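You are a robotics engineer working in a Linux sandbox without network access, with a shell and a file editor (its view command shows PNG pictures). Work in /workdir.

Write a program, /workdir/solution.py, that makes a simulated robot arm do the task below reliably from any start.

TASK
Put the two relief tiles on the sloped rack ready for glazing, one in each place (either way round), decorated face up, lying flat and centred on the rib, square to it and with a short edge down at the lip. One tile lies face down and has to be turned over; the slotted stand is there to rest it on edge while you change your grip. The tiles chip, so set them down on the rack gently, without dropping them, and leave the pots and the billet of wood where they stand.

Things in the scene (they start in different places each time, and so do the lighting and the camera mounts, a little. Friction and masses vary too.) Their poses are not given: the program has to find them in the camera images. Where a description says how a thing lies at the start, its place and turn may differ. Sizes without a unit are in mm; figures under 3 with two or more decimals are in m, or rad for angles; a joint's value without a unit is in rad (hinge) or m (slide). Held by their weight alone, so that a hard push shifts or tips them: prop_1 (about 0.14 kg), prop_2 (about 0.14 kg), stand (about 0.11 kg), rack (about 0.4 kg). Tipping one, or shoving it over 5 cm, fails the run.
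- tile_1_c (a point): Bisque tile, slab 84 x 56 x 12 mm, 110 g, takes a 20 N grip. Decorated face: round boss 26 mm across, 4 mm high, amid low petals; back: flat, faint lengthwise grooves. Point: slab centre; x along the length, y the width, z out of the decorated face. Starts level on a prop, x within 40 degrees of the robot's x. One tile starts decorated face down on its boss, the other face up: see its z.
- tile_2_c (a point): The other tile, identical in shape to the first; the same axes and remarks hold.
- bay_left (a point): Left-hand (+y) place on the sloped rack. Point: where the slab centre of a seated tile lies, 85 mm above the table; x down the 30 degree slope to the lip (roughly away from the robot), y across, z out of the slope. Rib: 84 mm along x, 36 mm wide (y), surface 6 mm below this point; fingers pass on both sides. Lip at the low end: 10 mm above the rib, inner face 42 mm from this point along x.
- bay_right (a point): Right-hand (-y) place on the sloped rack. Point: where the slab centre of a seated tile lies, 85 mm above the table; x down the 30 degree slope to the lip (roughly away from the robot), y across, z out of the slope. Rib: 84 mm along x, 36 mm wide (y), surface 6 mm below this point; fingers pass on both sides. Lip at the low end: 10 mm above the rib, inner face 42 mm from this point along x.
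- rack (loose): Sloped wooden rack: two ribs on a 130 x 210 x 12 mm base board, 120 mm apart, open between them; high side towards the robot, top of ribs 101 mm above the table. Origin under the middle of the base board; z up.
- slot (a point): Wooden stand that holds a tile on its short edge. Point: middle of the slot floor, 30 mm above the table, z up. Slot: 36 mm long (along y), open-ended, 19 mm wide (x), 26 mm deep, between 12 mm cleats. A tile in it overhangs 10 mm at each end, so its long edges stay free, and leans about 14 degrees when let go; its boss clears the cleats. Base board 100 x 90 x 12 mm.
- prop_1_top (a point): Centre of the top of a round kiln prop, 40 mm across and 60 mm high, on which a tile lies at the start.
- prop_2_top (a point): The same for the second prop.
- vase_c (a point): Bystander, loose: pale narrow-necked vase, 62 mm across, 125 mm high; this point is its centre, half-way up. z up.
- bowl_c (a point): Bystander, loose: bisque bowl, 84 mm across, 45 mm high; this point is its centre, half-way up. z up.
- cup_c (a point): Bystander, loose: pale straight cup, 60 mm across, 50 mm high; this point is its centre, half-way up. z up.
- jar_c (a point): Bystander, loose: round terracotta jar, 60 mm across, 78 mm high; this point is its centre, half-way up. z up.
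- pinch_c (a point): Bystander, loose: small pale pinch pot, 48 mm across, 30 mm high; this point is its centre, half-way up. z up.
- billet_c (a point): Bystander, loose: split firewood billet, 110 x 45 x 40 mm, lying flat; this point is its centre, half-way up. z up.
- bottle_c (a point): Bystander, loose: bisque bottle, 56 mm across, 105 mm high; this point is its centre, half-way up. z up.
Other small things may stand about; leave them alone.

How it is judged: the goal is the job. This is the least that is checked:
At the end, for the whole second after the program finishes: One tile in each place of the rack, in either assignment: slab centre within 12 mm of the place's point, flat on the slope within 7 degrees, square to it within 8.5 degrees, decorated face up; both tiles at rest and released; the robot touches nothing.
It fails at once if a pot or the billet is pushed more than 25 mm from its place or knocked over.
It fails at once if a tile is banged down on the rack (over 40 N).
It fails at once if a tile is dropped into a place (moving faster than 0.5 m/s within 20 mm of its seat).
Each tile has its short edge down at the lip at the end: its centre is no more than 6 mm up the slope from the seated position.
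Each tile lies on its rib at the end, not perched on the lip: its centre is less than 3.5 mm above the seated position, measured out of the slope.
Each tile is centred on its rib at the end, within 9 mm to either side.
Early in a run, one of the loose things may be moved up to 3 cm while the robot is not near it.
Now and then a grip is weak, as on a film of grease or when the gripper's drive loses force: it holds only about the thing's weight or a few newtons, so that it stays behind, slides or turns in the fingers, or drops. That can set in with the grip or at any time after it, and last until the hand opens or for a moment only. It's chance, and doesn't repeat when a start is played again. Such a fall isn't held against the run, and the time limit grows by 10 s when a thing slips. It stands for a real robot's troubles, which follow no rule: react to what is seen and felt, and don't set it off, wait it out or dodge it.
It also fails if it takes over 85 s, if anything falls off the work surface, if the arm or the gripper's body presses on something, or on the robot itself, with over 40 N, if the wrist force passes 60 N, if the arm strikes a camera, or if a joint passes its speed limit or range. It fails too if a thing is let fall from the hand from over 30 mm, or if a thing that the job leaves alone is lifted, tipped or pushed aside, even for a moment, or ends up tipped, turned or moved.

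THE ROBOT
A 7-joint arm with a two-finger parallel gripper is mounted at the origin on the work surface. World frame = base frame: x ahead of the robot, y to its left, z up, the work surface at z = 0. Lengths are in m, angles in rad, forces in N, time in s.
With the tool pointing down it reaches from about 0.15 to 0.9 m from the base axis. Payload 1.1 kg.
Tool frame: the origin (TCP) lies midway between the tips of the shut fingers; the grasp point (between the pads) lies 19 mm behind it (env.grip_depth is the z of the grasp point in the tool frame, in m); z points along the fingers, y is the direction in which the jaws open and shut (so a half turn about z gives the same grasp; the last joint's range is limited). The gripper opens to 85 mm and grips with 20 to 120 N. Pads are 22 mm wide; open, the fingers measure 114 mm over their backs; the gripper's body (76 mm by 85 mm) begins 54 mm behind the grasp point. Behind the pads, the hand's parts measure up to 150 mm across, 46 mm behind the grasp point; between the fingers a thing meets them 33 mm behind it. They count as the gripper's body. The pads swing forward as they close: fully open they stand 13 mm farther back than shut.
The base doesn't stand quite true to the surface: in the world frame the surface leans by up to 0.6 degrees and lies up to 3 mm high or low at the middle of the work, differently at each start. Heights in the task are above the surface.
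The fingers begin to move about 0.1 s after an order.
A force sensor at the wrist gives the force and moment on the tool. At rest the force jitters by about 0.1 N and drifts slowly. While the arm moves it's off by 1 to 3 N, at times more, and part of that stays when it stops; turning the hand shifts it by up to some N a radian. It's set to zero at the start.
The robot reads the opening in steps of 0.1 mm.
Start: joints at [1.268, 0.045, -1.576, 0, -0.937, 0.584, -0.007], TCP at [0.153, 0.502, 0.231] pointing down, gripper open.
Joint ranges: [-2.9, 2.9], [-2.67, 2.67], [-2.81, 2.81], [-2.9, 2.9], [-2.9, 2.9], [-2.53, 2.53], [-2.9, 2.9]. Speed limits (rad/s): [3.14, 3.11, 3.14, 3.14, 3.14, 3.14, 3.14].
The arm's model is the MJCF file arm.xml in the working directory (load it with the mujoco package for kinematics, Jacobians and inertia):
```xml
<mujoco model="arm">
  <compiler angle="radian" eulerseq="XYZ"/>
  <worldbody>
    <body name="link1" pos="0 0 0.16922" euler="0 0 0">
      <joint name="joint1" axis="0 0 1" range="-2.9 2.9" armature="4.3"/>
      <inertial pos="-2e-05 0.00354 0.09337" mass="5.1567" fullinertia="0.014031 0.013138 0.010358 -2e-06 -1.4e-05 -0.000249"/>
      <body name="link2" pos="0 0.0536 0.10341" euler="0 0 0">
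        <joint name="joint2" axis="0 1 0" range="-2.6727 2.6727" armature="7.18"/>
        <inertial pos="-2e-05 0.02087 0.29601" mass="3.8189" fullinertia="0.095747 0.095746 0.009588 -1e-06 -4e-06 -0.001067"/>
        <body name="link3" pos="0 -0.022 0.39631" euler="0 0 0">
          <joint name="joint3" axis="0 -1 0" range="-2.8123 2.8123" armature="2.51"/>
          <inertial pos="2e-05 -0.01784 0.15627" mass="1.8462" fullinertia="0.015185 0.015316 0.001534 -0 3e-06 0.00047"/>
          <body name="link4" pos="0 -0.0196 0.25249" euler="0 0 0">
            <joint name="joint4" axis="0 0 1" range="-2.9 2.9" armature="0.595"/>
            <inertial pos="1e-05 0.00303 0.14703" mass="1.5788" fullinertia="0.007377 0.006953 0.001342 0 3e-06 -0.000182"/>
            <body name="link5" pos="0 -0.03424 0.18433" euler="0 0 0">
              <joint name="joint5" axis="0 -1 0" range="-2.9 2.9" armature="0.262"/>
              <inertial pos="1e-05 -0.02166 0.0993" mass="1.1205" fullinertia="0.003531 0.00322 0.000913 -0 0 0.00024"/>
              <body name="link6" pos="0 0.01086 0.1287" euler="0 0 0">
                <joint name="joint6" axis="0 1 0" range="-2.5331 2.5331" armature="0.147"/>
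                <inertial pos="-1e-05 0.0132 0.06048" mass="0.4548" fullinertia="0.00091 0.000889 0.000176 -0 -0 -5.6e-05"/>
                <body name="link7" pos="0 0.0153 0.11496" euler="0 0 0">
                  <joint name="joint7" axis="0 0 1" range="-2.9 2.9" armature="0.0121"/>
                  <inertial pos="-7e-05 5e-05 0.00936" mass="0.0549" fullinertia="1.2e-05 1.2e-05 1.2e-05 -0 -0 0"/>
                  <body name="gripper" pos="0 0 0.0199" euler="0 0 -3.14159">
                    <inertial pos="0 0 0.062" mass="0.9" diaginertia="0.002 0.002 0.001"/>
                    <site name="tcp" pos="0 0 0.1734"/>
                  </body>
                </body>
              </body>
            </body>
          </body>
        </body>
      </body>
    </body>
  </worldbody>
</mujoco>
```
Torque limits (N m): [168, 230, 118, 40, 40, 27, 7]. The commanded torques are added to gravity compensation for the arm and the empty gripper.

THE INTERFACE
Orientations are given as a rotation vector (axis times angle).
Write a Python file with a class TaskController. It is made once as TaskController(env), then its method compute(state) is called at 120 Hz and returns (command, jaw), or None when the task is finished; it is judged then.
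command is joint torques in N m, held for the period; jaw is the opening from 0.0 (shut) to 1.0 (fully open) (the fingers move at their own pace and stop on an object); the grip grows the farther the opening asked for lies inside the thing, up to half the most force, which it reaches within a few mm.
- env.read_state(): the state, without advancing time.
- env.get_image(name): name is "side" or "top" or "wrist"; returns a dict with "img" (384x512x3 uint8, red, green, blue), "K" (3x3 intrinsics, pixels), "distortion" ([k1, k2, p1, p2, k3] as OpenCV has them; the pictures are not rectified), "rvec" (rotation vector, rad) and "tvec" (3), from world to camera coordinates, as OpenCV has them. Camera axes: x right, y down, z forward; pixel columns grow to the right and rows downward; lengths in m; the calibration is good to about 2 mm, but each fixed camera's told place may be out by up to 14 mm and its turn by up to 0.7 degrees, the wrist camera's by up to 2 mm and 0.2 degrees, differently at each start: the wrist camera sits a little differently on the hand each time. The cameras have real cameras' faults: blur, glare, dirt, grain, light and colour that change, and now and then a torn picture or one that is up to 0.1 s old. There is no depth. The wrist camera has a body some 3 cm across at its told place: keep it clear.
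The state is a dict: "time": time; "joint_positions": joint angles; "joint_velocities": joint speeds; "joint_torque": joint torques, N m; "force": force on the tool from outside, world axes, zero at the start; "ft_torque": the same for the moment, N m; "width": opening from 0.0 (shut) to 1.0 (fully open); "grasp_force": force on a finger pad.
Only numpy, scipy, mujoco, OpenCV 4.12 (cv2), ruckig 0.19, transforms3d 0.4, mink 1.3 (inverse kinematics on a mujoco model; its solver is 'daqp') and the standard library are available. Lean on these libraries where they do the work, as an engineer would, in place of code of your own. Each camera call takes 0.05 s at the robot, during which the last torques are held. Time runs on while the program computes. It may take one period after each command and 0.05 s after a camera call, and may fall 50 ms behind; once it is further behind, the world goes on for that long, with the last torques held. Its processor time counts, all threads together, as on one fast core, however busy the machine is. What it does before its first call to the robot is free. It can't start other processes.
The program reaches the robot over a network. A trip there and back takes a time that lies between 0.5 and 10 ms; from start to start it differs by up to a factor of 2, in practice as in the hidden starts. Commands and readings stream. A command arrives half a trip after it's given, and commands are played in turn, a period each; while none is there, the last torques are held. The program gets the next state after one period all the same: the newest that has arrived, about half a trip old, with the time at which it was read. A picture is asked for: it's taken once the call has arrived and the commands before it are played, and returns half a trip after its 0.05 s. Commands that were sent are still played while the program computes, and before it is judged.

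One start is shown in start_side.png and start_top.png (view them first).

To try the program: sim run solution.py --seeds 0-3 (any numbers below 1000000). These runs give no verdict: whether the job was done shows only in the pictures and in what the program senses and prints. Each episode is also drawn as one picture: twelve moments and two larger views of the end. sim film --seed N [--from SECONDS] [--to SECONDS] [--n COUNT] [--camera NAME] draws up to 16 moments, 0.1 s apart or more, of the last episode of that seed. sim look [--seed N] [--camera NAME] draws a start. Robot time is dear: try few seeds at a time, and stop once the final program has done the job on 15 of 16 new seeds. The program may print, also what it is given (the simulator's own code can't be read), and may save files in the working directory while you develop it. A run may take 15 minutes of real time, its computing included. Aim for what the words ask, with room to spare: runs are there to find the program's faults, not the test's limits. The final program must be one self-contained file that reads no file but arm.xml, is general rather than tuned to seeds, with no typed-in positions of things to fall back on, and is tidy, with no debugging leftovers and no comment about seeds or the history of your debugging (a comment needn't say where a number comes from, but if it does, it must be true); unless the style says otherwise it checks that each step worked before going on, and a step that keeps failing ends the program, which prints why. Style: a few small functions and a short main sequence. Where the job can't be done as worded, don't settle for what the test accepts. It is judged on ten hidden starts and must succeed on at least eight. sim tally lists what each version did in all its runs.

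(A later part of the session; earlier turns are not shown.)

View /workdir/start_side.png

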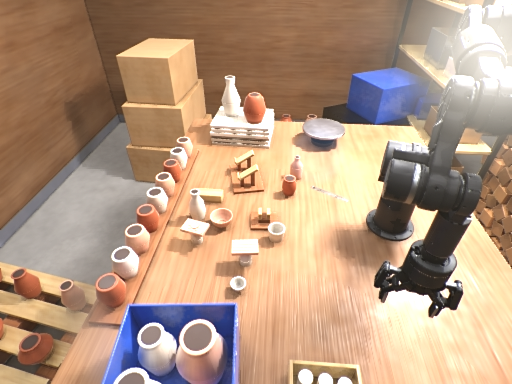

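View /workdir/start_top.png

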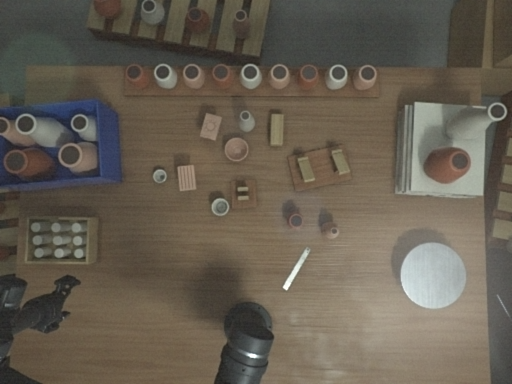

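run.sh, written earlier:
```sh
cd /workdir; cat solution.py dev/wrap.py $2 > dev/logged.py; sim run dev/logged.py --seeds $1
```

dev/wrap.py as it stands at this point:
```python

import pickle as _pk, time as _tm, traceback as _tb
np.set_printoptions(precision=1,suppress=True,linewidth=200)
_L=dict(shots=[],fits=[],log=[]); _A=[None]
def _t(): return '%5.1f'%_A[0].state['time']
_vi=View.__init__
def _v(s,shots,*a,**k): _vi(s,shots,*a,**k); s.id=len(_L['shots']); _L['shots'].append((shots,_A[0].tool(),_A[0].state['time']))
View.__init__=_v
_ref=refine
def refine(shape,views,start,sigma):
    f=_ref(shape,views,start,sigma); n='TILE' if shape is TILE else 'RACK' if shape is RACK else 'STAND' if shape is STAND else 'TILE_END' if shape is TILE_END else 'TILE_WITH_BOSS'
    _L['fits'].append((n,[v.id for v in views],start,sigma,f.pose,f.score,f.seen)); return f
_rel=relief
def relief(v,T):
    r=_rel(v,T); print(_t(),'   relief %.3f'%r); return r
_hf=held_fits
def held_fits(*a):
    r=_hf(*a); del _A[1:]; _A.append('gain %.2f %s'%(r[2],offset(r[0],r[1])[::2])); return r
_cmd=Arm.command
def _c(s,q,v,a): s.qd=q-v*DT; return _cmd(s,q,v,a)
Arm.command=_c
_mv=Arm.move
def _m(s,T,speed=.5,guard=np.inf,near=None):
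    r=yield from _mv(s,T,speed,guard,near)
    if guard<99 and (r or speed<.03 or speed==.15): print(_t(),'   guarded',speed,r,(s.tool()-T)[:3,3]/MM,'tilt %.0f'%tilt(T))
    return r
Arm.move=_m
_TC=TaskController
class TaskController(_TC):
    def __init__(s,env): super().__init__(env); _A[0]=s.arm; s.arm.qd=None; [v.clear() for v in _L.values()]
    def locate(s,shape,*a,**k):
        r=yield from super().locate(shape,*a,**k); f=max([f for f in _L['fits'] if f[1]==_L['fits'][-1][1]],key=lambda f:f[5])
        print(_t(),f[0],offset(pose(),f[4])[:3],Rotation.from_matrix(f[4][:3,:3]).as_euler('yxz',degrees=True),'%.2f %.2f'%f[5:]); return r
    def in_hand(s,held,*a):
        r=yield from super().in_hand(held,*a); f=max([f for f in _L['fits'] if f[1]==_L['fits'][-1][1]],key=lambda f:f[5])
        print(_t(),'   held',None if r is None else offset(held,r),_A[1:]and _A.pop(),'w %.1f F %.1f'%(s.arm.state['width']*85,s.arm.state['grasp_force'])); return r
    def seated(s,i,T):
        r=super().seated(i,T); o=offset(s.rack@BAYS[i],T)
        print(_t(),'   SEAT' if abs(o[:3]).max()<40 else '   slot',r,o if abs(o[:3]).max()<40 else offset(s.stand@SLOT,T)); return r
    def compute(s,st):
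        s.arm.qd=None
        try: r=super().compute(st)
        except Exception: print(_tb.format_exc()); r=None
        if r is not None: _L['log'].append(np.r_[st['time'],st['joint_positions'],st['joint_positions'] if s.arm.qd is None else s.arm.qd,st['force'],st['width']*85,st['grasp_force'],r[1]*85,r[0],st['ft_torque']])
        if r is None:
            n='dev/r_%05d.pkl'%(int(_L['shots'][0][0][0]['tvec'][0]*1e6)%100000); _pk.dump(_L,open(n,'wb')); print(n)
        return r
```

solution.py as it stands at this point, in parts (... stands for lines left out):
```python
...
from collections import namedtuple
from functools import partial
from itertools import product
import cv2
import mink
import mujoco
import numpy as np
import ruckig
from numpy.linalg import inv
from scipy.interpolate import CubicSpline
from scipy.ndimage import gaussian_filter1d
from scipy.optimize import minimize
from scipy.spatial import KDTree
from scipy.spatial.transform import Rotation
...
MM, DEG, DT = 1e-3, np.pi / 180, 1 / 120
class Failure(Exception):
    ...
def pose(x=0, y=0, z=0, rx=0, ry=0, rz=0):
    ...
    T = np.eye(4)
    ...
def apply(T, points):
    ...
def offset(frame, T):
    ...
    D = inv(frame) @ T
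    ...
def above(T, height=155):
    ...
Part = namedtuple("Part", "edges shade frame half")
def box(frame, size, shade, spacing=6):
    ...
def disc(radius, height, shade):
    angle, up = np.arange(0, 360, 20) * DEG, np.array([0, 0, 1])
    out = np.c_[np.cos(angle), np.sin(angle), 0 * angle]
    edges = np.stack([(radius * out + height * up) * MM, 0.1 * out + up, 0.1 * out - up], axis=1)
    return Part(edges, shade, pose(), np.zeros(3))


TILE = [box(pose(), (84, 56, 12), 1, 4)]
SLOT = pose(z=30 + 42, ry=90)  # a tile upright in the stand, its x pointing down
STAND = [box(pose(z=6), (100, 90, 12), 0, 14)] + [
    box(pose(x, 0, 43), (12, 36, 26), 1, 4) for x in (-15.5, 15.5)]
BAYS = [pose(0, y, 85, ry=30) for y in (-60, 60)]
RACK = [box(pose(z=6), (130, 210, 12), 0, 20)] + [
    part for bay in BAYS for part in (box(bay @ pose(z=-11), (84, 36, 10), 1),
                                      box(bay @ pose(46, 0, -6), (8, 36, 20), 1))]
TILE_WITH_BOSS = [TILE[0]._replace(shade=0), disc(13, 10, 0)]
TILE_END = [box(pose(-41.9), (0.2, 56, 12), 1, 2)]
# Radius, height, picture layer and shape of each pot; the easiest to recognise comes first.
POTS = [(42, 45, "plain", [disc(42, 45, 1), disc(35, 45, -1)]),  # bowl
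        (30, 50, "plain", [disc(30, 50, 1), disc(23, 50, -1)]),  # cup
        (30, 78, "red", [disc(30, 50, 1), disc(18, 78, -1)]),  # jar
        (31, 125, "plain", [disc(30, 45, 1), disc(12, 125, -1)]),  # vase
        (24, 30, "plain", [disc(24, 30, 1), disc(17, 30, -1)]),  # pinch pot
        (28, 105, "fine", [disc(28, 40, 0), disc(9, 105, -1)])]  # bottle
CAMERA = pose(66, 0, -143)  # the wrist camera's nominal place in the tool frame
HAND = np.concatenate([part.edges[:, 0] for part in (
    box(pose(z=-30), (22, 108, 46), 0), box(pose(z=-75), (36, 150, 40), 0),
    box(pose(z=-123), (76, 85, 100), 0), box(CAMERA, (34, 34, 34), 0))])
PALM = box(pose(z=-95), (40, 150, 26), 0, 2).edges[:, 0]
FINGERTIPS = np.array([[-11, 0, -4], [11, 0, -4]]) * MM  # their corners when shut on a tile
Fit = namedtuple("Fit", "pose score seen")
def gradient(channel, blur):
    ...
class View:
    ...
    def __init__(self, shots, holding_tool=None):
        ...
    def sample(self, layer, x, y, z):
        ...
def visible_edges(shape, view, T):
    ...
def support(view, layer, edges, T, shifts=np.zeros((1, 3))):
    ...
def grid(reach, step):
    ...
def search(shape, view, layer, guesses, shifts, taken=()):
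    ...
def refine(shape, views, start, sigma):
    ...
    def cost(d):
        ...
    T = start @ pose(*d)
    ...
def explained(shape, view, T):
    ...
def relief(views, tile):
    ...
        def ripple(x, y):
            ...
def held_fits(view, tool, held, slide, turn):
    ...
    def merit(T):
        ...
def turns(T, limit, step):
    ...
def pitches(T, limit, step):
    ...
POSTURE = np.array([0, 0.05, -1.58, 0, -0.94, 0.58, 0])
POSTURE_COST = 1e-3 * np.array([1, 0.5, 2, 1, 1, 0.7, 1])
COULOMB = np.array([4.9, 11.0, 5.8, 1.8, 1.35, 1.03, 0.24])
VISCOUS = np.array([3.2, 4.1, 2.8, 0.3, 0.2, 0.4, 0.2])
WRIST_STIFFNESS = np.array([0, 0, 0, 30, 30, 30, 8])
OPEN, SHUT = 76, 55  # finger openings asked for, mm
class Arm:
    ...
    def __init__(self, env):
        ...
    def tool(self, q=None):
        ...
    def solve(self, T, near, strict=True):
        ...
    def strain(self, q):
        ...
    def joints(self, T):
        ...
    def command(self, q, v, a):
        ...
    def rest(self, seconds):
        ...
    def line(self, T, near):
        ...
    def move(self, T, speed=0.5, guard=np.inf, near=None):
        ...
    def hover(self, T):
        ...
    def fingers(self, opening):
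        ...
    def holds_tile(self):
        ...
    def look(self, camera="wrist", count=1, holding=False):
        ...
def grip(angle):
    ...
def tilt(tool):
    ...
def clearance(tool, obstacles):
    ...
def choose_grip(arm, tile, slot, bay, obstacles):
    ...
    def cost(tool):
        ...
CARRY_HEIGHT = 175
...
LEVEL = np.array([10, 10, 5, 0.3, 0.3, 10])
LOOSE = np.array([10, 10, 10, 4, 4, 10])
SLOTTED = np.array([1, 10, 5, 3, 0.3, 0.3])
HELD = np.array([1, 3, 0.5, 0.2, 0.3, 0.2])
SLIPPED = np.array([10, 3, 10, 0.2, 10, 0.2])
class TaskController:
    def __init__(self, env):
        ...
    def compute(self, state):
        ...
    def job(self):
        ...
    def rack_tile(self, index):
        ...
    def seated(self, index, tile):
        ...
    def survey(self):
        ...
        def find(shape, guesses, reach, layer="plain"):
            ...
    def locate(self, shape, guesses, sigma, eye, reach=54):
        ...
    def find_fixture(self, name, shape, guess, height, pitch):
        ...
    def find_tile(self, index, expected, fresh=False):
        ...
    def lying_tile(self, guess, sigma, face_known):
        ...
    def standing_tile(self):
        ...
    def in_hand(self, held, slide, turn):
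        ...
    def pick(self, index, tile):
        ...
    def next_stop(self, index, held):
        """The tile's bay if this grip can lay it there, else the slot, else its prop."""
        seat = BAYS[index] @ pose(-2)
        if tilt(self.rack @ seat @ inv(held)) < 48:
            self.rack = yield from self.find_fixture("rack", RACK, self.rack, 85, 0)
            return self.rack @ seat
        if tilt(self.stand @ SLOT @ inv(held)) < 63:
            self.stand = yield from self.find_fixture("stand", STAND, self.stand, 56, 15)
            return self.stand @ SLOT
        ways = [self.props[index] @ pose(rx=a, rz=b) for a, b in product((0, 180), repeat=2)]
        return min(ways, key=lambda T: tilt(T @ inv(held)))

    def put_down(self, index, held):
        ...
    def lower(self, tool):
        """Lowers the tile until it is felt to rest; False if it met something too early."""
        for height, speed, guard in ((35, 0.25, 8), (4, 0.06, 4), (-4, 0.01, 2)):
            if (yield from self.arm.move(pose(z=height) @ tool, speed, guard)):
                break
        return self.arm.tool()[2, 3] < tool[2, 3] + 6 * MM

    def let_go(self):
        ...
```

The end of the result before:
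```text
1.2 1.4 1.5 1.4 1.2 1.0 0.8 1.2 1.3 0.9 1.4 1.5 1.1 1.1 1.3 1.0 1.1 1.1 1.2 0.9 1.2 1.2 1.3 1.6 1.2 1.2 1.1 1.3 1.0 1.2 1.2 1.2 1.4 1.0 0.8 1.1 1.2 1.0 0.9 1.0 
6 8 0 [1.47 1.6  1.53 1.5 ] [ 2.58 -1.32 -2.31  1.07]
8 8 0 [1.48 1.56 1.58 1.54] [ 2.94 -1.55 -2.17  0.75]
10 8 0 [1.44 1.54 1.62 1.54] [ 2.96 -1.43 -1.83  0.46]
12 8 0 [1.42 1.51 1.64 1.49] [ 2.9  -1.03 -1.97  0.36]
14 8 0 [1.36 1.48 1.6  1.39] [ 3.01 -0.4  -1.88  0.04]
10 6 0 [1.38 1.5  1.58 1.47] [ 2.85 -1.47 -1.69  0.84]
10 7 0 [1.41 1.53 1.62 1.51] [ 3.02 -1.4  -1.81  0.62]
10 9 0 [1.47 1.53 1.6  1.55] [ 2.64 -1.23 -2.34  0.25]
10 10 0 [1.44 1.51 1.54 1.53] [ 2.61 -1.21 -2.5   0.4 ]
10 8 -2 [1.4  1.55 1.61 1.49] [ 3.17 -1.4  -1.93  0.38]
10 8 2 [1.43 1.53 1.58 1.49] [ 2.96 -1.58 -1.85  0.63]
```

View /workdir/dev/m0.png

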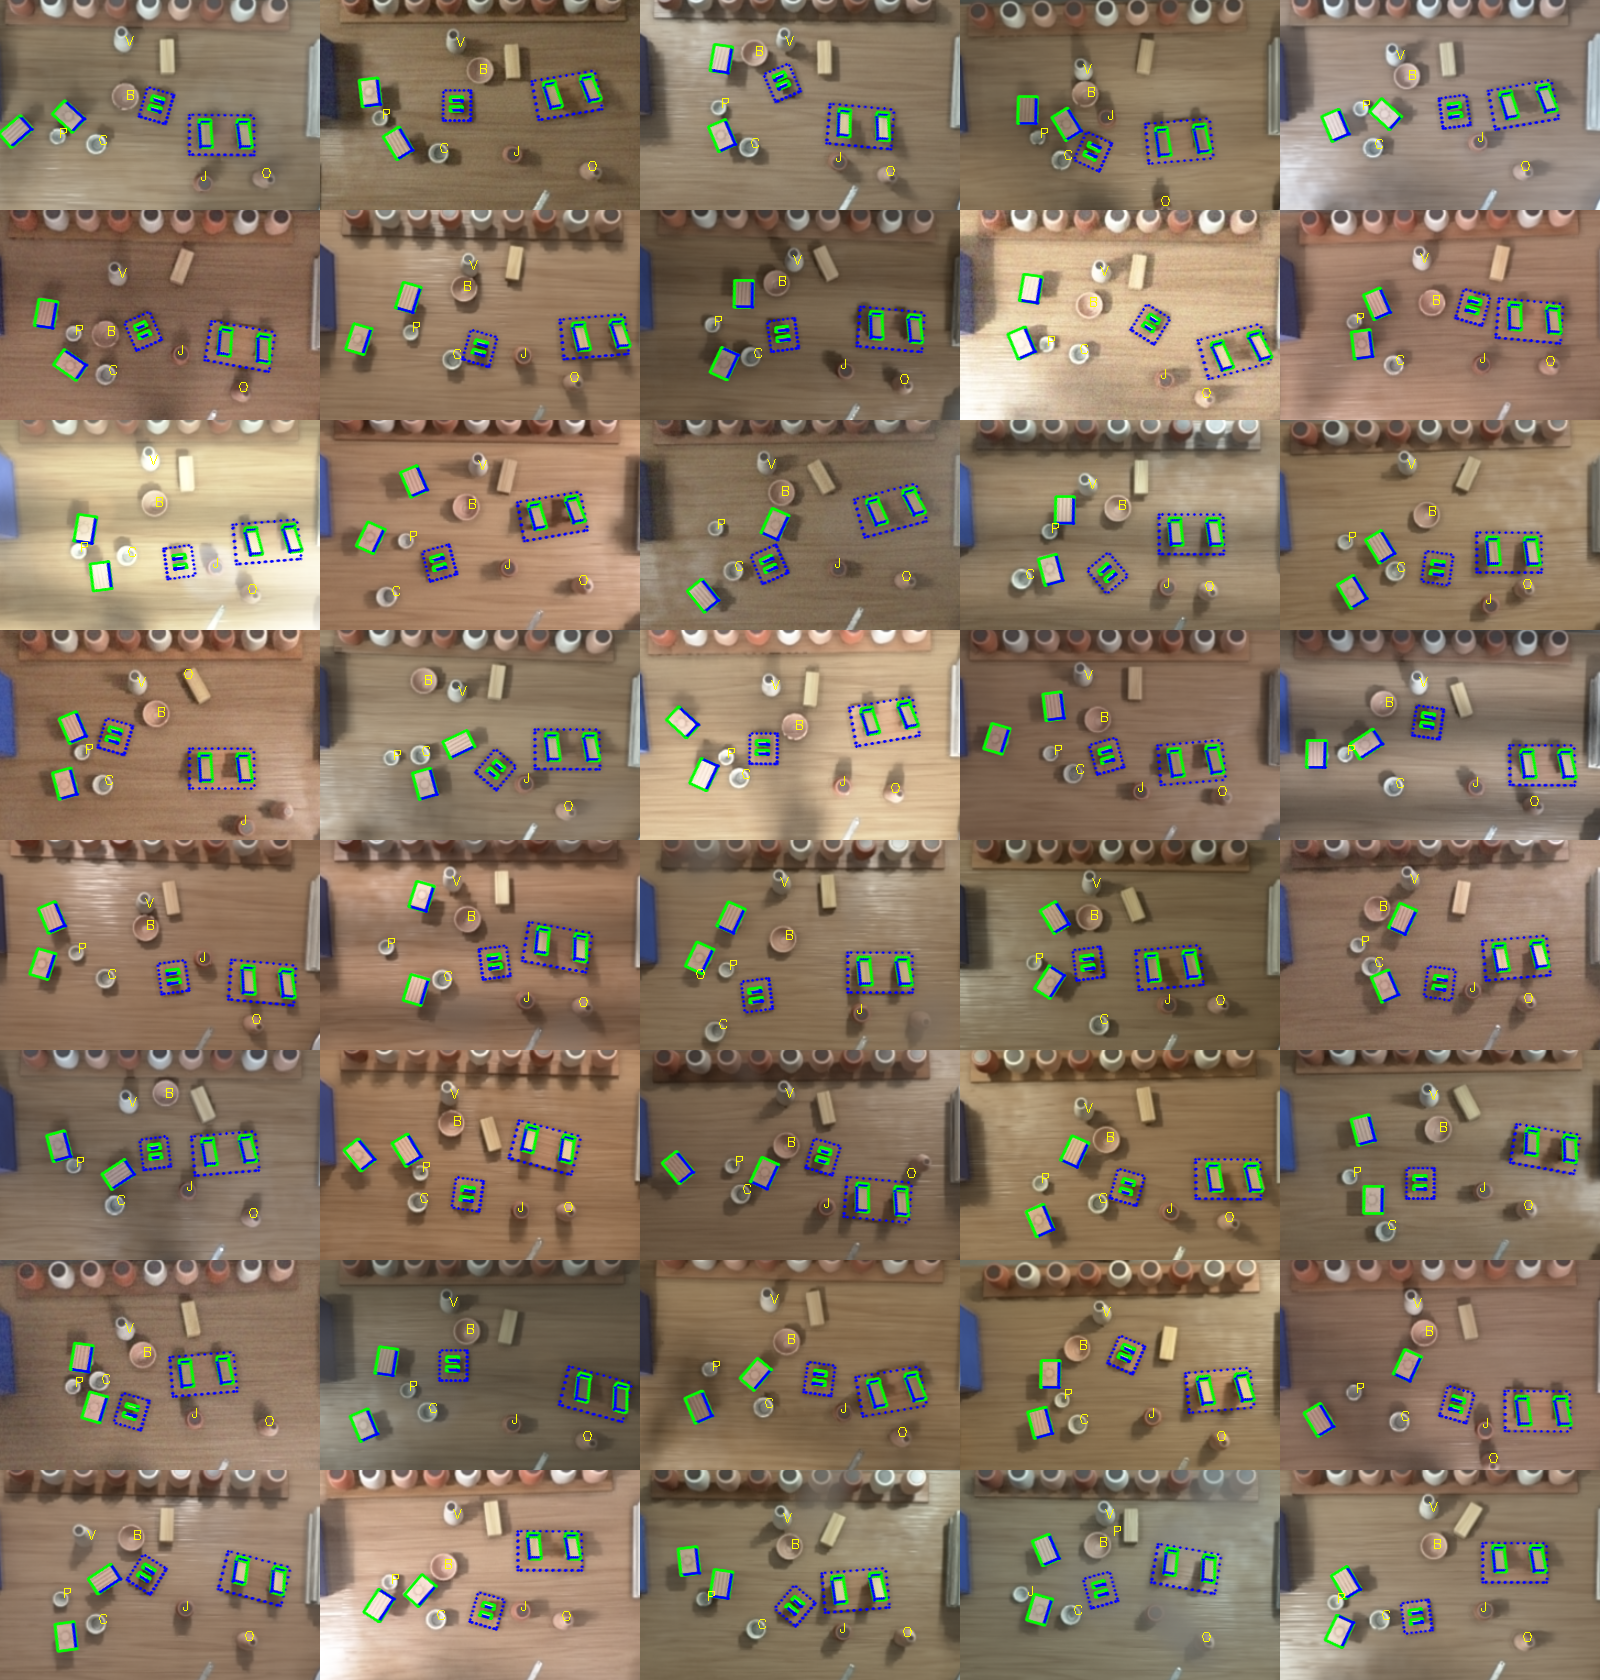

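```bash
cd /workdir; python - <<'E'
s=open('solution.py').read()
s=s.replace("pose(z=-11), (84, 36, 10)","pose(z=-10), (84, 36, 8)").replace("pose(46, 0, -6), (8, 36, 20)","pose(46, 0, -5), (8, 36, 18)").replace("(-4, 0.01, 2)","(-6, 0.01, 2)")
s=s.replace('''            self.rack = yield from self.find_fixture("rack", RACK, self.rack, 85, 0)''','''            shape = RACK + [box(bay, (84, 56, 12), 1, 10) for bay in BAYS[:index]]
            self.rack = yield from self.find_fixture("rack", shape, self.rack, 85, 0)''')
open('solution.py','w').write(s)
E
sed -i "s/'RACK' if shape is RACK/'RACK' if len(shape)>4/" dev/wrap.py; sh dev/run.sh 3,14,17,21,25,36 | tee dev/o.txt | grep -v -e 'guarded 0.15 False' -e relief
```

```text
seed 3: ran (48.79 s, 2.83 s of it while the program computed)
  peaks (forces smoothed over 0.04 s; joint_speed as a share of its limit): {'wrist_N': 6.08, 'joint_speed': 0.54}
  printed:
      3.4 TILE [677.9 224.6  70.2] [ -0.   -0.  -12.3] 2.09 0.99
      7.6    held [-0.7 -0.2 -0.4  0.   0.9 -0. ] gain 0.98 [-0.4  0.   0.2] w 55.4 F 19.8
     10.8 STAND [618.4  32.7  -1.6] [-0.2 -0.  19. ] 1.87 0.96
     11.9    held [-0.7 -0.1  0.  -0.1 -0.1 -0.1] gain 1.00 [-0.   0.  -0.1] w 55.4 F 19.8
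     14.1    guarded 0.01 True [-0.1  0.4  8.1] tilt 39
     17.4 TILE_END [618.1  33.9  71.2] [89.8  0.  18.6] 1.91 0.99
     17.4    slot False [-0.8  1.2  0.4  0.4 -0.   0. ]
     20.8    held [-0.4  0.  -0.3 -0.  -0.2  0. ] gain 1.00 [ 0.1 -0.2 -0.2] w 55.4 F 22.5
     23.7 RACK [ 497.2 -233.3   -1.8] [-0.4  0.2 -5.7] 1.89 0.96
     25.1    held [ 0.1  0.2 -0.1  0.1 -0.1  0. ] gain 1.00 [ 0.3 -0.2 -0.4] w 55.4 F 22.5
     27.7    guarded 0.01 True [0.3 0.  4.6] tilt 38
     30.9 TILE [ 490.5 -292.8   82.9] [29.8  0.4 -5.9] 2.03 1.00
     30.9    SEAT True [-0.1  0.4 -0.2  0.2  0.1 -0.1]
     33.3 TILE [439.5 219.2  64.1] [ 0.   0.  25.7] 2.14 1.00
     36.9    held [-0.1 -0.1 -0.3 -0.  -0.3  0.2] gain 1.03 [ 0.1 -0.4 -3.1] w 55.4 F 18.2
     40.1 RACK [ 497.5 -233.3   -1.8] [-0.7  0.2 -5.7] 1.78 0.96
     41.4    held [-0.5  0.1  0.6  0.  -0.2  0.1] gain 1.02 [ 0.5 -0.4 -4.7] w 55.4 F 18.2
     43.9    guarded 0.01 True [ 0.3 -0.1  5.9] tilt 12
     47.1 TILE [ 502.8 -173.4   82.8] [29.9  0.7 -5.7] 1.96 1.00
     47.1    SEAT True [ 0.6  0.5 -0.4  0.4  0.5  0.3]
    Both tiles were seen lying face up in their places.
    dev/r_51612.pkl
seed 14: ran (49.17 s, 2.52 s of it while the program computed)
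  peaks (forces smoothed over 0.04 s; joint_speed as a share of its limit): {'wrist_N': 6.6, 'joint_speed': 0.55}
  printed:
      3.0 TILE [435.9 207.   64.4] [-0.  -0.  12.3] 2.06 1.00
      6.4    held [ 0.2 -0.7 -0.   0.1 -0.1  0.1] gain 1.03 [ 0.   0.  -2.7] w 55.4 F 18.5
      9.7 RACK [ 570.5 -242.2    1.7] [-0.1 -0.2  1.4] 1.78 0.92
     10.7    held [-0.5  0.3  0.4  0.  -0.1  0. ] gain 1.05 [ 0.3 -1.1 -3.5] w 55.4 F 18.5
     13.1    guarded 0.01 True [ 0.5 -0.1  6. ] tilt 12
     16.3 TILE [ 571.9 -301.7   86.5] [30.  -0.7  1.4] 1.79 0.98
     16.3    SEAT True [ 0.3  0.2 -0.3 -0.5  0.1 -0.3]
     19.0 TILE [616.9 163.3  69.9] [-0.  -0.  -1.2] 2.20 1.00
     23.7    held [ 1.3 -0.5 -0.9 -0.1  0.6  0. ] gain 0.99 [0.3 0.2 0.1] w 55.4 F 19.1
     26.9 STAND [421.4  30.3  -1.7] [-0.1 -0.1 40.1] 1.43 0.90
     28.4    held [ 0.6  0.1  0.6  0.1 -0.3 -0. ] gain 1.00 [0.3 0.2 0.1] w 55.4 F 19.1
     30.8    guarded 0.01 True [0.1 0.1 6.2] tilt 53
     34.5 TILE_END [420.9  30.4  71.2] [89.9 -0.1 40.4] 1.71 0.97
     34.5    slot False [-0.9  0.2 -0.1 -0.3  0.1  0. ]
     37.9    held [ 1.5 -0.3  0.1  0.  -0.2  0.1] gain 1.20 [-2.4 -0.6  4.5] w 55.4 F 20.5
     40.8 RACK [ 570.9 -242.2    0.4] [-0.  -0.2  1.4] 1.69 0.94
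     42.0    held [-1.4 -0.2 -0.4  0.   0.  -0.1] gain 1.07 [ 0.  -1.  -0.5] w 55.4 F 20.5
     44.5    guarded 0.01 True [ 0.8 -0.1  5.4] tilt 22
     47.5 TILE [ 568.6 -181.7   86.2] [29.7 -0.4  1.5] 1.85 0.97
     47.5    SEAT True [-1.2  0.3  0.5 -0.2 -0.3 -0. ]
    Both tiles were seen lying face up in their places.
    dev/r_93602.pkl
seed 17: ran (47.43 s, 2.58 s of it while the program computed)
  peaks (forces smoothed over 0.04 s; joint_speed as a share of its limit): {'wrist_N': 6.64, 'joint_speed': 0.55}
  printed:
      3.1 TILE [401.1 142.8  69.1] [ 0.1 -0.1 19.9] 2.14 1.00
      6.5    held [ 0.2  0.4 -0.2 -0.   0.  -0. ] gain 1.00 [-0.1 -0.7 -4. ] w 55.4 F 18.0
      9.7 RACK [ 529.1 -331.9    0.1] [0.  0.2 1.9] 1.52 0.98
     10.8    held [-0.7  0.2  0.2  0.1 -0.1  0.1] gain 1.04 [ 0.5 -0.4 -3.3] w 55.4 F 18.0
     13.3    guarded 0.01 True [ 0.4 -0.1  5.2] tilt 12
     16.5 TILE [ 531.5 -392.4   84.1] [29.9 -0.4  2.1] 1.85 0.99
     16.5    SEAT True [ 0.7 -0.3 -0.5 -0.6 -0.1 -0.2]
     18.8 TILE [527.9  42.7  73.1] [ -0.1   0.  -59.1] 2.04 1.00
     22.6    held [-1.8  0.2  1.2 -0.1  0.7  0. ] gain 0.99 [0.4 0.2 0.2] w 55.4 F 18.9
     25.6 STAND [457.5 -76.4   1.2] [  0.1   0.2 -40.5] 1.64 0.96
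     26.9    held [-0.3 -0.   0.1 -0.1 -0.5  0. ] gain 1.00 [ 0.  -0.  -0.1] w 55.4 F 18.9
     29.1    guarded 0.01 True [-0.   0.   7.9] tilt 45
     32.5 TILE_END [457.9 -77.5  73.6] [ 90.2   0.3 -40.5] 2.27 1.00
     32.5    slot False [-0.4 -0.3  0.9  0.   0.1  0.1]
     36.0    held [ 0.7  0.1 -0.5  0.   0.2  0. ] gain 1.02 [ 0.8 -0.8 -0.1] w 55.4 F 20.2
     38.9 RACK [ 529.4 -332.1    0.1] [-0.   0.2  2.1] 1.53 0.98
     40.3    held [ 0.3  0.6  0.3  0.  -0.1  0. ] gain 1.01 [-0.4  0.4 -0. ] w 55.4 F 20.2
     42.8    guarded 0.01 True [0.5 0.2 5.5] tilt 30
     45.8 TILE [ 528.  -272.3   85.3] [31.6 -0.3  2.1] 1.78 1.00
     45.8    SEAT True [ 0.8  0.   0.4 -0.5  1.6 -0.3]
    Both tiles were seen lying face up in their places.
    dev/r_66402.pkl
seed 21: ran (50.01 s, 2.98 s of it while the program computed)
  peaks (forces smoothed over 0.04 s; joint_speed as a share of its limit): {'wrist_N': 7.07, 'joint_speed': 0.56}
  printed:
      3.1 TILE [472.3 330.7  66.1] [ -0.   -0.1 -15.9] 2.07 1.00
      6.5    held [-0.1 -0.  -0.6 -0.  -0.2  0. ] gain 1.03 [ 0.1 -0.4 -2.7] w 55.4 F 18.4
     10.2 RACK [ 450.4 -400.7    5.3] [ 0.2 -0.1 -1.6] 1.83 0.95
     11.3    held [-0.3  0.2  0.6 -0.  -0.1 -0. ] gain 1.01 [ 0.4 -0.6 -3.5] w 55.4 F 18.4
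     13.8    guarded 0.01 True [ 0.5 -0.3  4.5] tilt 13
     16.9 TILE [ 449.  -460.7   89.9] [30.9 -0.7 -1.4] 1.86 0.99
     16.9    SEAT True [ 0.2 -0.2 -0.4 -0.6  0.7 -0.2]
     20.1 TILE [618.2 305.9  69.3] [ 0.   0.1 21.2] 1.96 0.99
     24.3    held [-0.2 -0.3  0.4 -0.   0.7  0. ] gain 1.01 [0.6 0.3 0.3] w 55.4 F 19.5
     28.2 STAND [440.4 -79.3  -0.4] [ 0.2 -0.  13.2] 1.55 0.95
     29.5    held [ 0.8  0.4  0.5 -0.   0.1 -0.1] gain 0.99 [1.  0.3 0.3] w 55.4 F 19.6
     31.6    guarded 0.01 True [ 0.1 -0.4  8.7] tilt 46
     35.1 TILE_END [441.6 -79.3  73.7] [90.3  0.  13. ] 1.98 1.00
     35.1    slot False [-2.2 -0.4  0.9  0.2  0.1  0.1]
     38.5    held [-1.  -0.1 -0.8 -0.   0.5  0.1] gain 0.99 [-0.   0.2  0.6] w 55.4 F 20.0
     41.5 RACK [ 450.5 -400.8    4.8] [ 0.3  0.  -1.6] 1.75 0.94
     42.9    held [ 0.5  0.1 -0.1 -0.  -0.3 -0. ] gain 1.03 [ 0.5 -0.9 -0.7] w 55.4 F 20.0
     45.3    guarded 0.01 True [0.2 0.3 5.1] tilt 30
     48.4 TILE [ 452.9 -340.3   88.9] [30.1  0.5 -1.9] 1.79 0.98
     48.4    SEAT True [ 0.7  0.6 -0.6  0.6 -0.1 -0.1]
    Both tiles were seen lying face up in their places.
    dev/r_57008.pkl
seed 25: ran (47.76 s, 2.21 s of it while the program computed)
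  peaks (forces smoothed over 0.04 s; joint_speed as a share of its limit): {'wrist_N': 6.84, 'joint_speed': 0.55}
  printed:
      3.2 TILE [422.7 152.5  65.9] [ 0.2  0.1 22.8] 1.97 0.94
      6.7    held [-0.8  0.9  0.6  0.  -0.1  0.1] gain 1.04 [ 0.4 -1.4 -5. ] w 55.4 F 18.6
      9.8 RACK [ 517.  -289.1    1.5] [ 0.1 -0.1  5.1] 1.95 0.93
     10.8    held [-0.4  0.2  0.1  0.1 -0.2  0.1] gain 1.03 [ 0.8 -1.3 -5.6] w 55.4 F 18.6
     13.2    guarded 0.01 True [ 0.4 -0.1  6.4] tilt 12
     16.3 TILE [ 522.6 -348.3   86.1] [30.8 -0.5  4.9] 1.96 0.99
     16.3    SEAT True [ 0.4  0.4 -0.3 -0.2  0.7 -0.4]
     18.7 TILE [630.8  92.7  68.6] [  0.1   0.1 -22. ] 1.98 0.99
     22.8    held [ 1.3  1.4 -1.3 -0.2  0.3  0.1] gain 1.00 [0.5 0.  0.1] w 55.4 F 20.2
     26.4 STAND [426.3 -18.1  -0.9] [-0.   0.  -6.1] 1.78 0.95
     27.5    held [ 0.7 -0.2  0.1 -0.  -0.1  0.1] gain 1.00 [ 0.3  0.1 -0. ] w 55.4 F 20.3
     29.9    guarded 0.01 True [0.2 0.  7.2] tilt 38
     33.2 TILE_END [427.3 -17.8  72.4] [90.1  0.1 -6. ] 1.91 0.99
     33.2    slot False [-1.3  0.4  1.  -0.2  0.1  0.1]
     36.7    held [-1.8  1.2 -0.3  0.   0.1 -0.1] gain 0.91 [ 3.1 -1.7 -9.5] w 55.4 F 20.4
     39.6 RACK [ 517.4 -289.1    0.5] [ 0.1 -0.1  5.1] 1.78 0.92
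     40.8    held [ 0.6 -0.1 -0.2  0.  -0.  -0. ] gain 1.04 [-0.5 -0.9 -2.9] w 55.4 F 20.4
     43.3    guarded 0.01 True [0.6 0.1 5.9] tilt 22
     46.3 TILE [ 511.9 -228.6   86.2] [30.6 -0.   4.9] 1.95 0.99
     46.3    SEAT True [-0.6  0.5  0.6  0.2  0.5 -0.1]
    Both tiles were seen lying face up in their places.
    dev/r_77595.pkl
seed 36: ran (48.47 s, 2.33 s of it while the program computed)
  peaks (forces smoothed over 0.04 s; joint_speed as a share of its limit): {'wrist_N': 6.51, 'joint_speed': 0.57}
  printed:
      2.9 TILE [364.3 243.5  67.1] [0.1 0.  8.2] 2.05 1.00
      6.2    held [ 0.2 -0.9 -0.1 -0.  -0.1  0.1] gain 1.01 [ 0.1 -0.3 -1.4] w 55.4 F 18.7
      9.7 RACK [ 558.3 -372.8    1.9] [  0.    0.  -13.5] 1.91 0.97
     10.7    held [-0.3  0.4 -0.2 -0.  -0.   0. ] gain 0.99 [ 0.4 -0.8 -4.6] w 55.4 F 18.7
     13.3    guarded 0.01 True [ 0.4 -0.2  4.5] tilt 12
     16.6 TILE [ 544.7 -430.8   86. ] [ 30.3   0.4 -13.7] 1.95 0.99
     16.6    SEAT True [ 0.7  0.4 -0.6  0.4  0.3  0.1]
     19.3 TILE [542.2 131.6  69.4] [  0.1   0.  -55.6] 1.95 0.98
     23.2    held [-0.3 -0.7 -1.1 -0.   0.3 -0.3] gain 1.00 [ 0.  -0.1  0.1] w 55.4 F 21.0
     26.7 STAND [564.2   0.4  -2.1] [ -0.1   0.2 -26.9] 1.73 0.93
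     27.9    held [ 0.3 -0.   0.2 -0.1 -0.1  0.1] gain 1.00 [0.3 0.  0. ] w 55.4 F 21.0
     30.1    guarded 0.01 True [ 0.  -0.6  8.4] tilt 38
     33.5 TILE_END [564.7   0.1  71.4] [ 89.9   0.2 -26.2] 2.00 1.00
     33.5    slot False [-1.5  0.2  0.7 -0.7 -0.   0.1]
     37.1    held [ 0.2 -1.  -0.5 -0.  -0.1 -0. ] gain 1.06 [19.4 -0.1 -2.2] w 55.4 F 19.8
     40.2 RACK [ 558.7 -372.6    1.3] [ -0.    0.2 -13.5] 1.79 0.97
     41.4    held [-1.2  0.2 -0.8  0.   0.2 -0.1] gain 1.01 [ 0.6 -0.9 -0.3] w 55.4 F 19.8
     43.9    guarded 0.01 True [0.6 0.1 5.6] tilt 22
     47.0 TILE [ 573.2 -313.7   86.2] [ 30.3   1.1 -13.7] 1.88 0.98
     47.0    SEAT True [0.4 0.9 0.  0.9 0.3 0.3]
    Both tiles were seen lying face up in their places.
    dev/r_40520.pkl
seed 3 drawn, picture: /workdir/pics/film_12_3.png
seed 14 drawn, picture: /workdir/pics/film_12_14.png
seed 17 drawn, picture: /workdir/pics/film_12_17.png
seed 21 drawn, picture: /workdir/pics/film_12_21.png
seed 25 drawn, picture: /workdir/pics/film_12_25.png
seed 36 drawn, picture: /workdir/pics/film_12_36.png
6 run
```

```bash
cd /workdir; sed -i 's/gain < 1.25/gain < 1.35/; s/(4, 0.06, 4)/(5, 0.06, 4)/; s/tool\[2, 3\] + 6 \* MM/tool[2, 3] + 7 * MM/' solution.py
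python - <<'E'
w=open('/workdir/dev/wrap.py').read()
w=w.replace("            n='dev/r_","            _L['end']=s.arm.env.get_image('top')\n            n='dev/r_")
open('/workdir/dev/wrap.py','w').write(w)
E
cat > dev/inj.py <<'E'

_T2=TaskController
class TaskController(_T2):
    done=False
    def put_down(s,i,held):
        tile=s.arm.tool()@held
        if not s.done and tile[2,2]*FACE>.9:
            s.done=True
            obs=np.array([T[:2,3] for T in [p[0] for p in s.pots]+s.props+[s.stand,s.rack@BAYS[0],s.rack@BAYS[1]]])
            c=np.array([(x,y) for x in np.arange(.42,.6,.01) for y in np.arange(-.1,.25,.01)]);d=np.linalg.norm(c[:,None]-obs,axis=2).min(1)
            G=pose(rz=25)@tile;G[:3,3]=*c[d.argmax()],.028;print('INJECT table',G[:3,3]/MM,d.max())
            yield from s.arm.hover(G@inv(held));yield from s.arm.move(G@inv(held),.15);yield from s.let_go();return None
        return (yield from super().put_down(i,held))
    def lower(s,tool):
        r=yield from super().lower(tool)
        if np.linalg.norm((tool-s.stand)[:2,3])<.03:
            P=s.stand@pose(z=43);print('INJECT lean');yield from s.arm.move(pose(z=1.5)@P@pose(ry=-FACE*10.5)@inv(P)@s.arm.tool(),.02)
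        return r
E
(cat dev/inj.py; echo FACE=1) > dev/i1.py; (cat dev/inj.py; echo FACE=-1) > dev/i2.py
sh dev/run.sh 5 dev/i1.py | grep -v 'guarded 0.15 False'; sh dev/run.sh 6 dev/i2.py | grep -v 'guarded 0.15 False'
```

View /workdir/pics/film_12_3.png

```text
seed 5: ran (64.44 s, 3.63 s of it while the program computed)
  peaks (forces smoothed over 0.04 s; joint_speed as a share of its limit): {'wrist_N': 15.24, 'joint_speed': 0.56}
  printed:
      3.4 TILE [489.8 289.3  71. ] [ 0.  -0.1 24.2] 2.14 1.00
      3.4    relief -0.117
      7.7    held [ 1.3 -0.4  0.8  0.1  0.2  0.2] gain 1.01 [0.9 0.1 0.2] w 55.4 F 20.4
     11.3 STAND [536.6 -82.9  -3.4] [-0.4  0.2  8.6] 1.65 0.96
     12.4    held [-0.1  0.   0.  -0.1 -0.2 -0.2] gain 0.95 [-0.4  0.7 -1.3] w 55.4 F 20.5
     14.7    guarded 0.01 True [0.  0.4 8.7] tilt 38
    INJECT lean
     19.4 TILE_END [526.5 -84.4  67.3] [75.5  0.1  9.1] 1.68 0.97
     19.4    slot False [  1.2   0.2  -9.8  -0.5 -14.1   0. ]
     22.9    held [-0.3 -0.4  0.   0.1  0.1 -0.2] gain 1.10 [ 1.6 -1.  -4.9] w 55.4 F 20.4
     25.7 RACK [ 540.4 -300.5   -3.9] [-0.   0.1 10.9] 1.64 0.98
     26.8    held [-0.1  0.3  0.9  0.  -0.5  0.2] gain 1.03 [-0.6 -0.1 -1.5] w 55.4 F 20.4
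     29.2    guarded 0.01 True [0.3 0.3 6.7] tilt 22
     32.3 TILE [ 552.6 -359.1   80.2] [29.9 -0.3 11.2] 1.91 1.00
     32.3    relief 0.049
     32.3    SEAT True [ 1.1  0.3 -0.2 -0.5 -0.1  0. ]
     34.9 TILE [525.8 138.4  65.5] [ 0.1 -0.  50.9] 2.11 0.99
     34.9    relief 0.111
     38.8    held [ 0.7 -0.3  0.1  0.  -0.2 -0. ] gain 1.01 [ 0.3 -1.  -3.6] w 55.4 F 18.6
    INJECT table [420.  20.  28.] 0.15549612463493986
    A tile is not where it should be; looking for it on the table.
     48.4 TILE [418.7  18.7   3.4] [-1.  -1.9 75.6] 2.49 1.00
     48.4    relief 0.108
     48.4    slot False [  64.8  118.1 -101.3  -53.1  -80.1   51.5]
     53.0    held [ 1.7 -0.7  0.2  0.  -0.2  0.1] gain 0.99 [ 0.2  0.3 -1.8] w 55.2 F 16.1
     56.2 RACK [ 541.1 -300.1   -4.5] [-0.1  0.2 11. ] 1.56 0.97
     57.2    held [-0.2  0.2  0.1  0.1 -0.3  0. ] gain 1.01 [ 0.  -0.2 -2.6] w 55.2 F 16.2
     59.8    guarded 0.01 True [ 0.6 -0.   5.7] tilt 12
     63.0 TILE [ 529.8 -241.6   80.9] [30.2 -0.7 11.3] 1.79 0.99
     63.0    relief 0.048
     63.0    SEAT True [ 0.1 -0.1  0.3 -1.   0.3 -0.2]
    Both tiles were seen lying face up in their places.
    dev/r_66361.pkl
seed 5 drawn, picture: /workdir/pics/film_13_5.png
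1 run
seed 6: ran (65.87 s, 3.98 s of it while the program computed)
  peaks (forces smoothed over 0.04 s; joint_speed as a share of its limit): {'wrist_N': 7.23, 'joint_speed': 0.57}
  printed:
      3.8 TILE [571.2 317.3  73.7] [ -0.1   0.1 -11.5] 1.82 1.00
      3.8    relief -0.083
      7.8    held [-1.5 -0.6  0.6  0.1  0.5 -0.2] gain 1.02 [ 0.3 -0.1  0.3] w 55.4 F 19.1
    INJECT table [ 590. -100.   28.] 0.1324839612934336
    A tile is not where it should be; looking for it on the table.
     18.2 TILE [ 588.7 -100.    12.7] [ 0.3  0.  14.1] 2.21 1.00
     18.2    relief -0.082
     18.2    slot False [  59.3 -131.6   -8.3 -117.8   18.5 -117.3]
     22.9    held [-1.2 -0.5  0.3 -0.1  0.5  0.2] gain 1.01 [-0. -0.  0.] w 55.2 F 16.0
     26.4 STAND [528.4  20.6   1.5] [ 0.2  0.1 28.1] 1.62 0.95
     27.6    held [-0.5  0.1 -0.5 -0.   0.1 -0. ] gain 1.00 [-0.2 -0.1  0. ] w 55.2 F 16.0
     30.0    guarded 0.01 True [0.2 0.2 7.1] tilt 38
    INJECT lean
     34.0 TILE_END [532.9  23.   73.3] [104.1   0.2  28.3] 1.28 0.97
     34.0    slot False [ 0.1  0.   4.9 -0.3 14.   0.1]
     37.6    held [-1.1 -0.7  0.6  0.1  0.1  0.1] gain 1.14 [11.6  4.9 18.2] w 55.5 F 22.9
     40.7 RACK [ 509.6 -293.4    2.7] [ 0.4 -0.  -9. ] 1.33 0.91
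     42.1    held [-1.4  0.2 -0.2 -0.   0.1  0.2] gain 1.00 [-0.4  0.3  0.3] w 55.5 F 22.9
     44.5    guarded 0.01 True [0.2 0.1 6. ] tilt 38
     47.7 TILE [ 500.8 -352.3   87.8] [32.1  0.1 -8.6] 1.33 1.00
     47.7    relief 0.045
     47.7    SEAT True [-0.2  0.4 -0.1 -0.1  1.7  0.4]
     50.3 TILE [412.1 235.6  70.2] [-0.1 -0.1 57.1] 1.77 1.00
     50.3    relief 0.060
     54.2    held [ 0.3 -0.5 -0.1  0.  -0.1  0. ] gain 1.00 [ 0.1 -0.7 -2.4] w 55.4 F 18.0
     57.6 RACK [ 509.4 -293.2    2.9] [ 0.6  0.  -8.9] 1.33 0.95
     58.6    held [ 0.3 -0.1  0.5 -0.  -0.1 -0.1] gain 0.99 [ 0.1  0.  -1.5] w 55.4 F 18.0
     61.0    guarded 0.01 True [ 0.5 -0.1  6.7] tilt 13
     64.3 TILE [ 519.5 -233.3   87. ] [32.5 -0.3 -8.7] 1.19 0.99
     64.3    relief 0.041
     64.3    SEAT True [ 0.3  0.8 -0.9 -0.4  1.9  0. ]
    Both tiles were seen lying face up in their places.
    dev/r_46676.pkl
seed 6 drawn, picture: /workdir/pics/film_14_6.png
1 run
```

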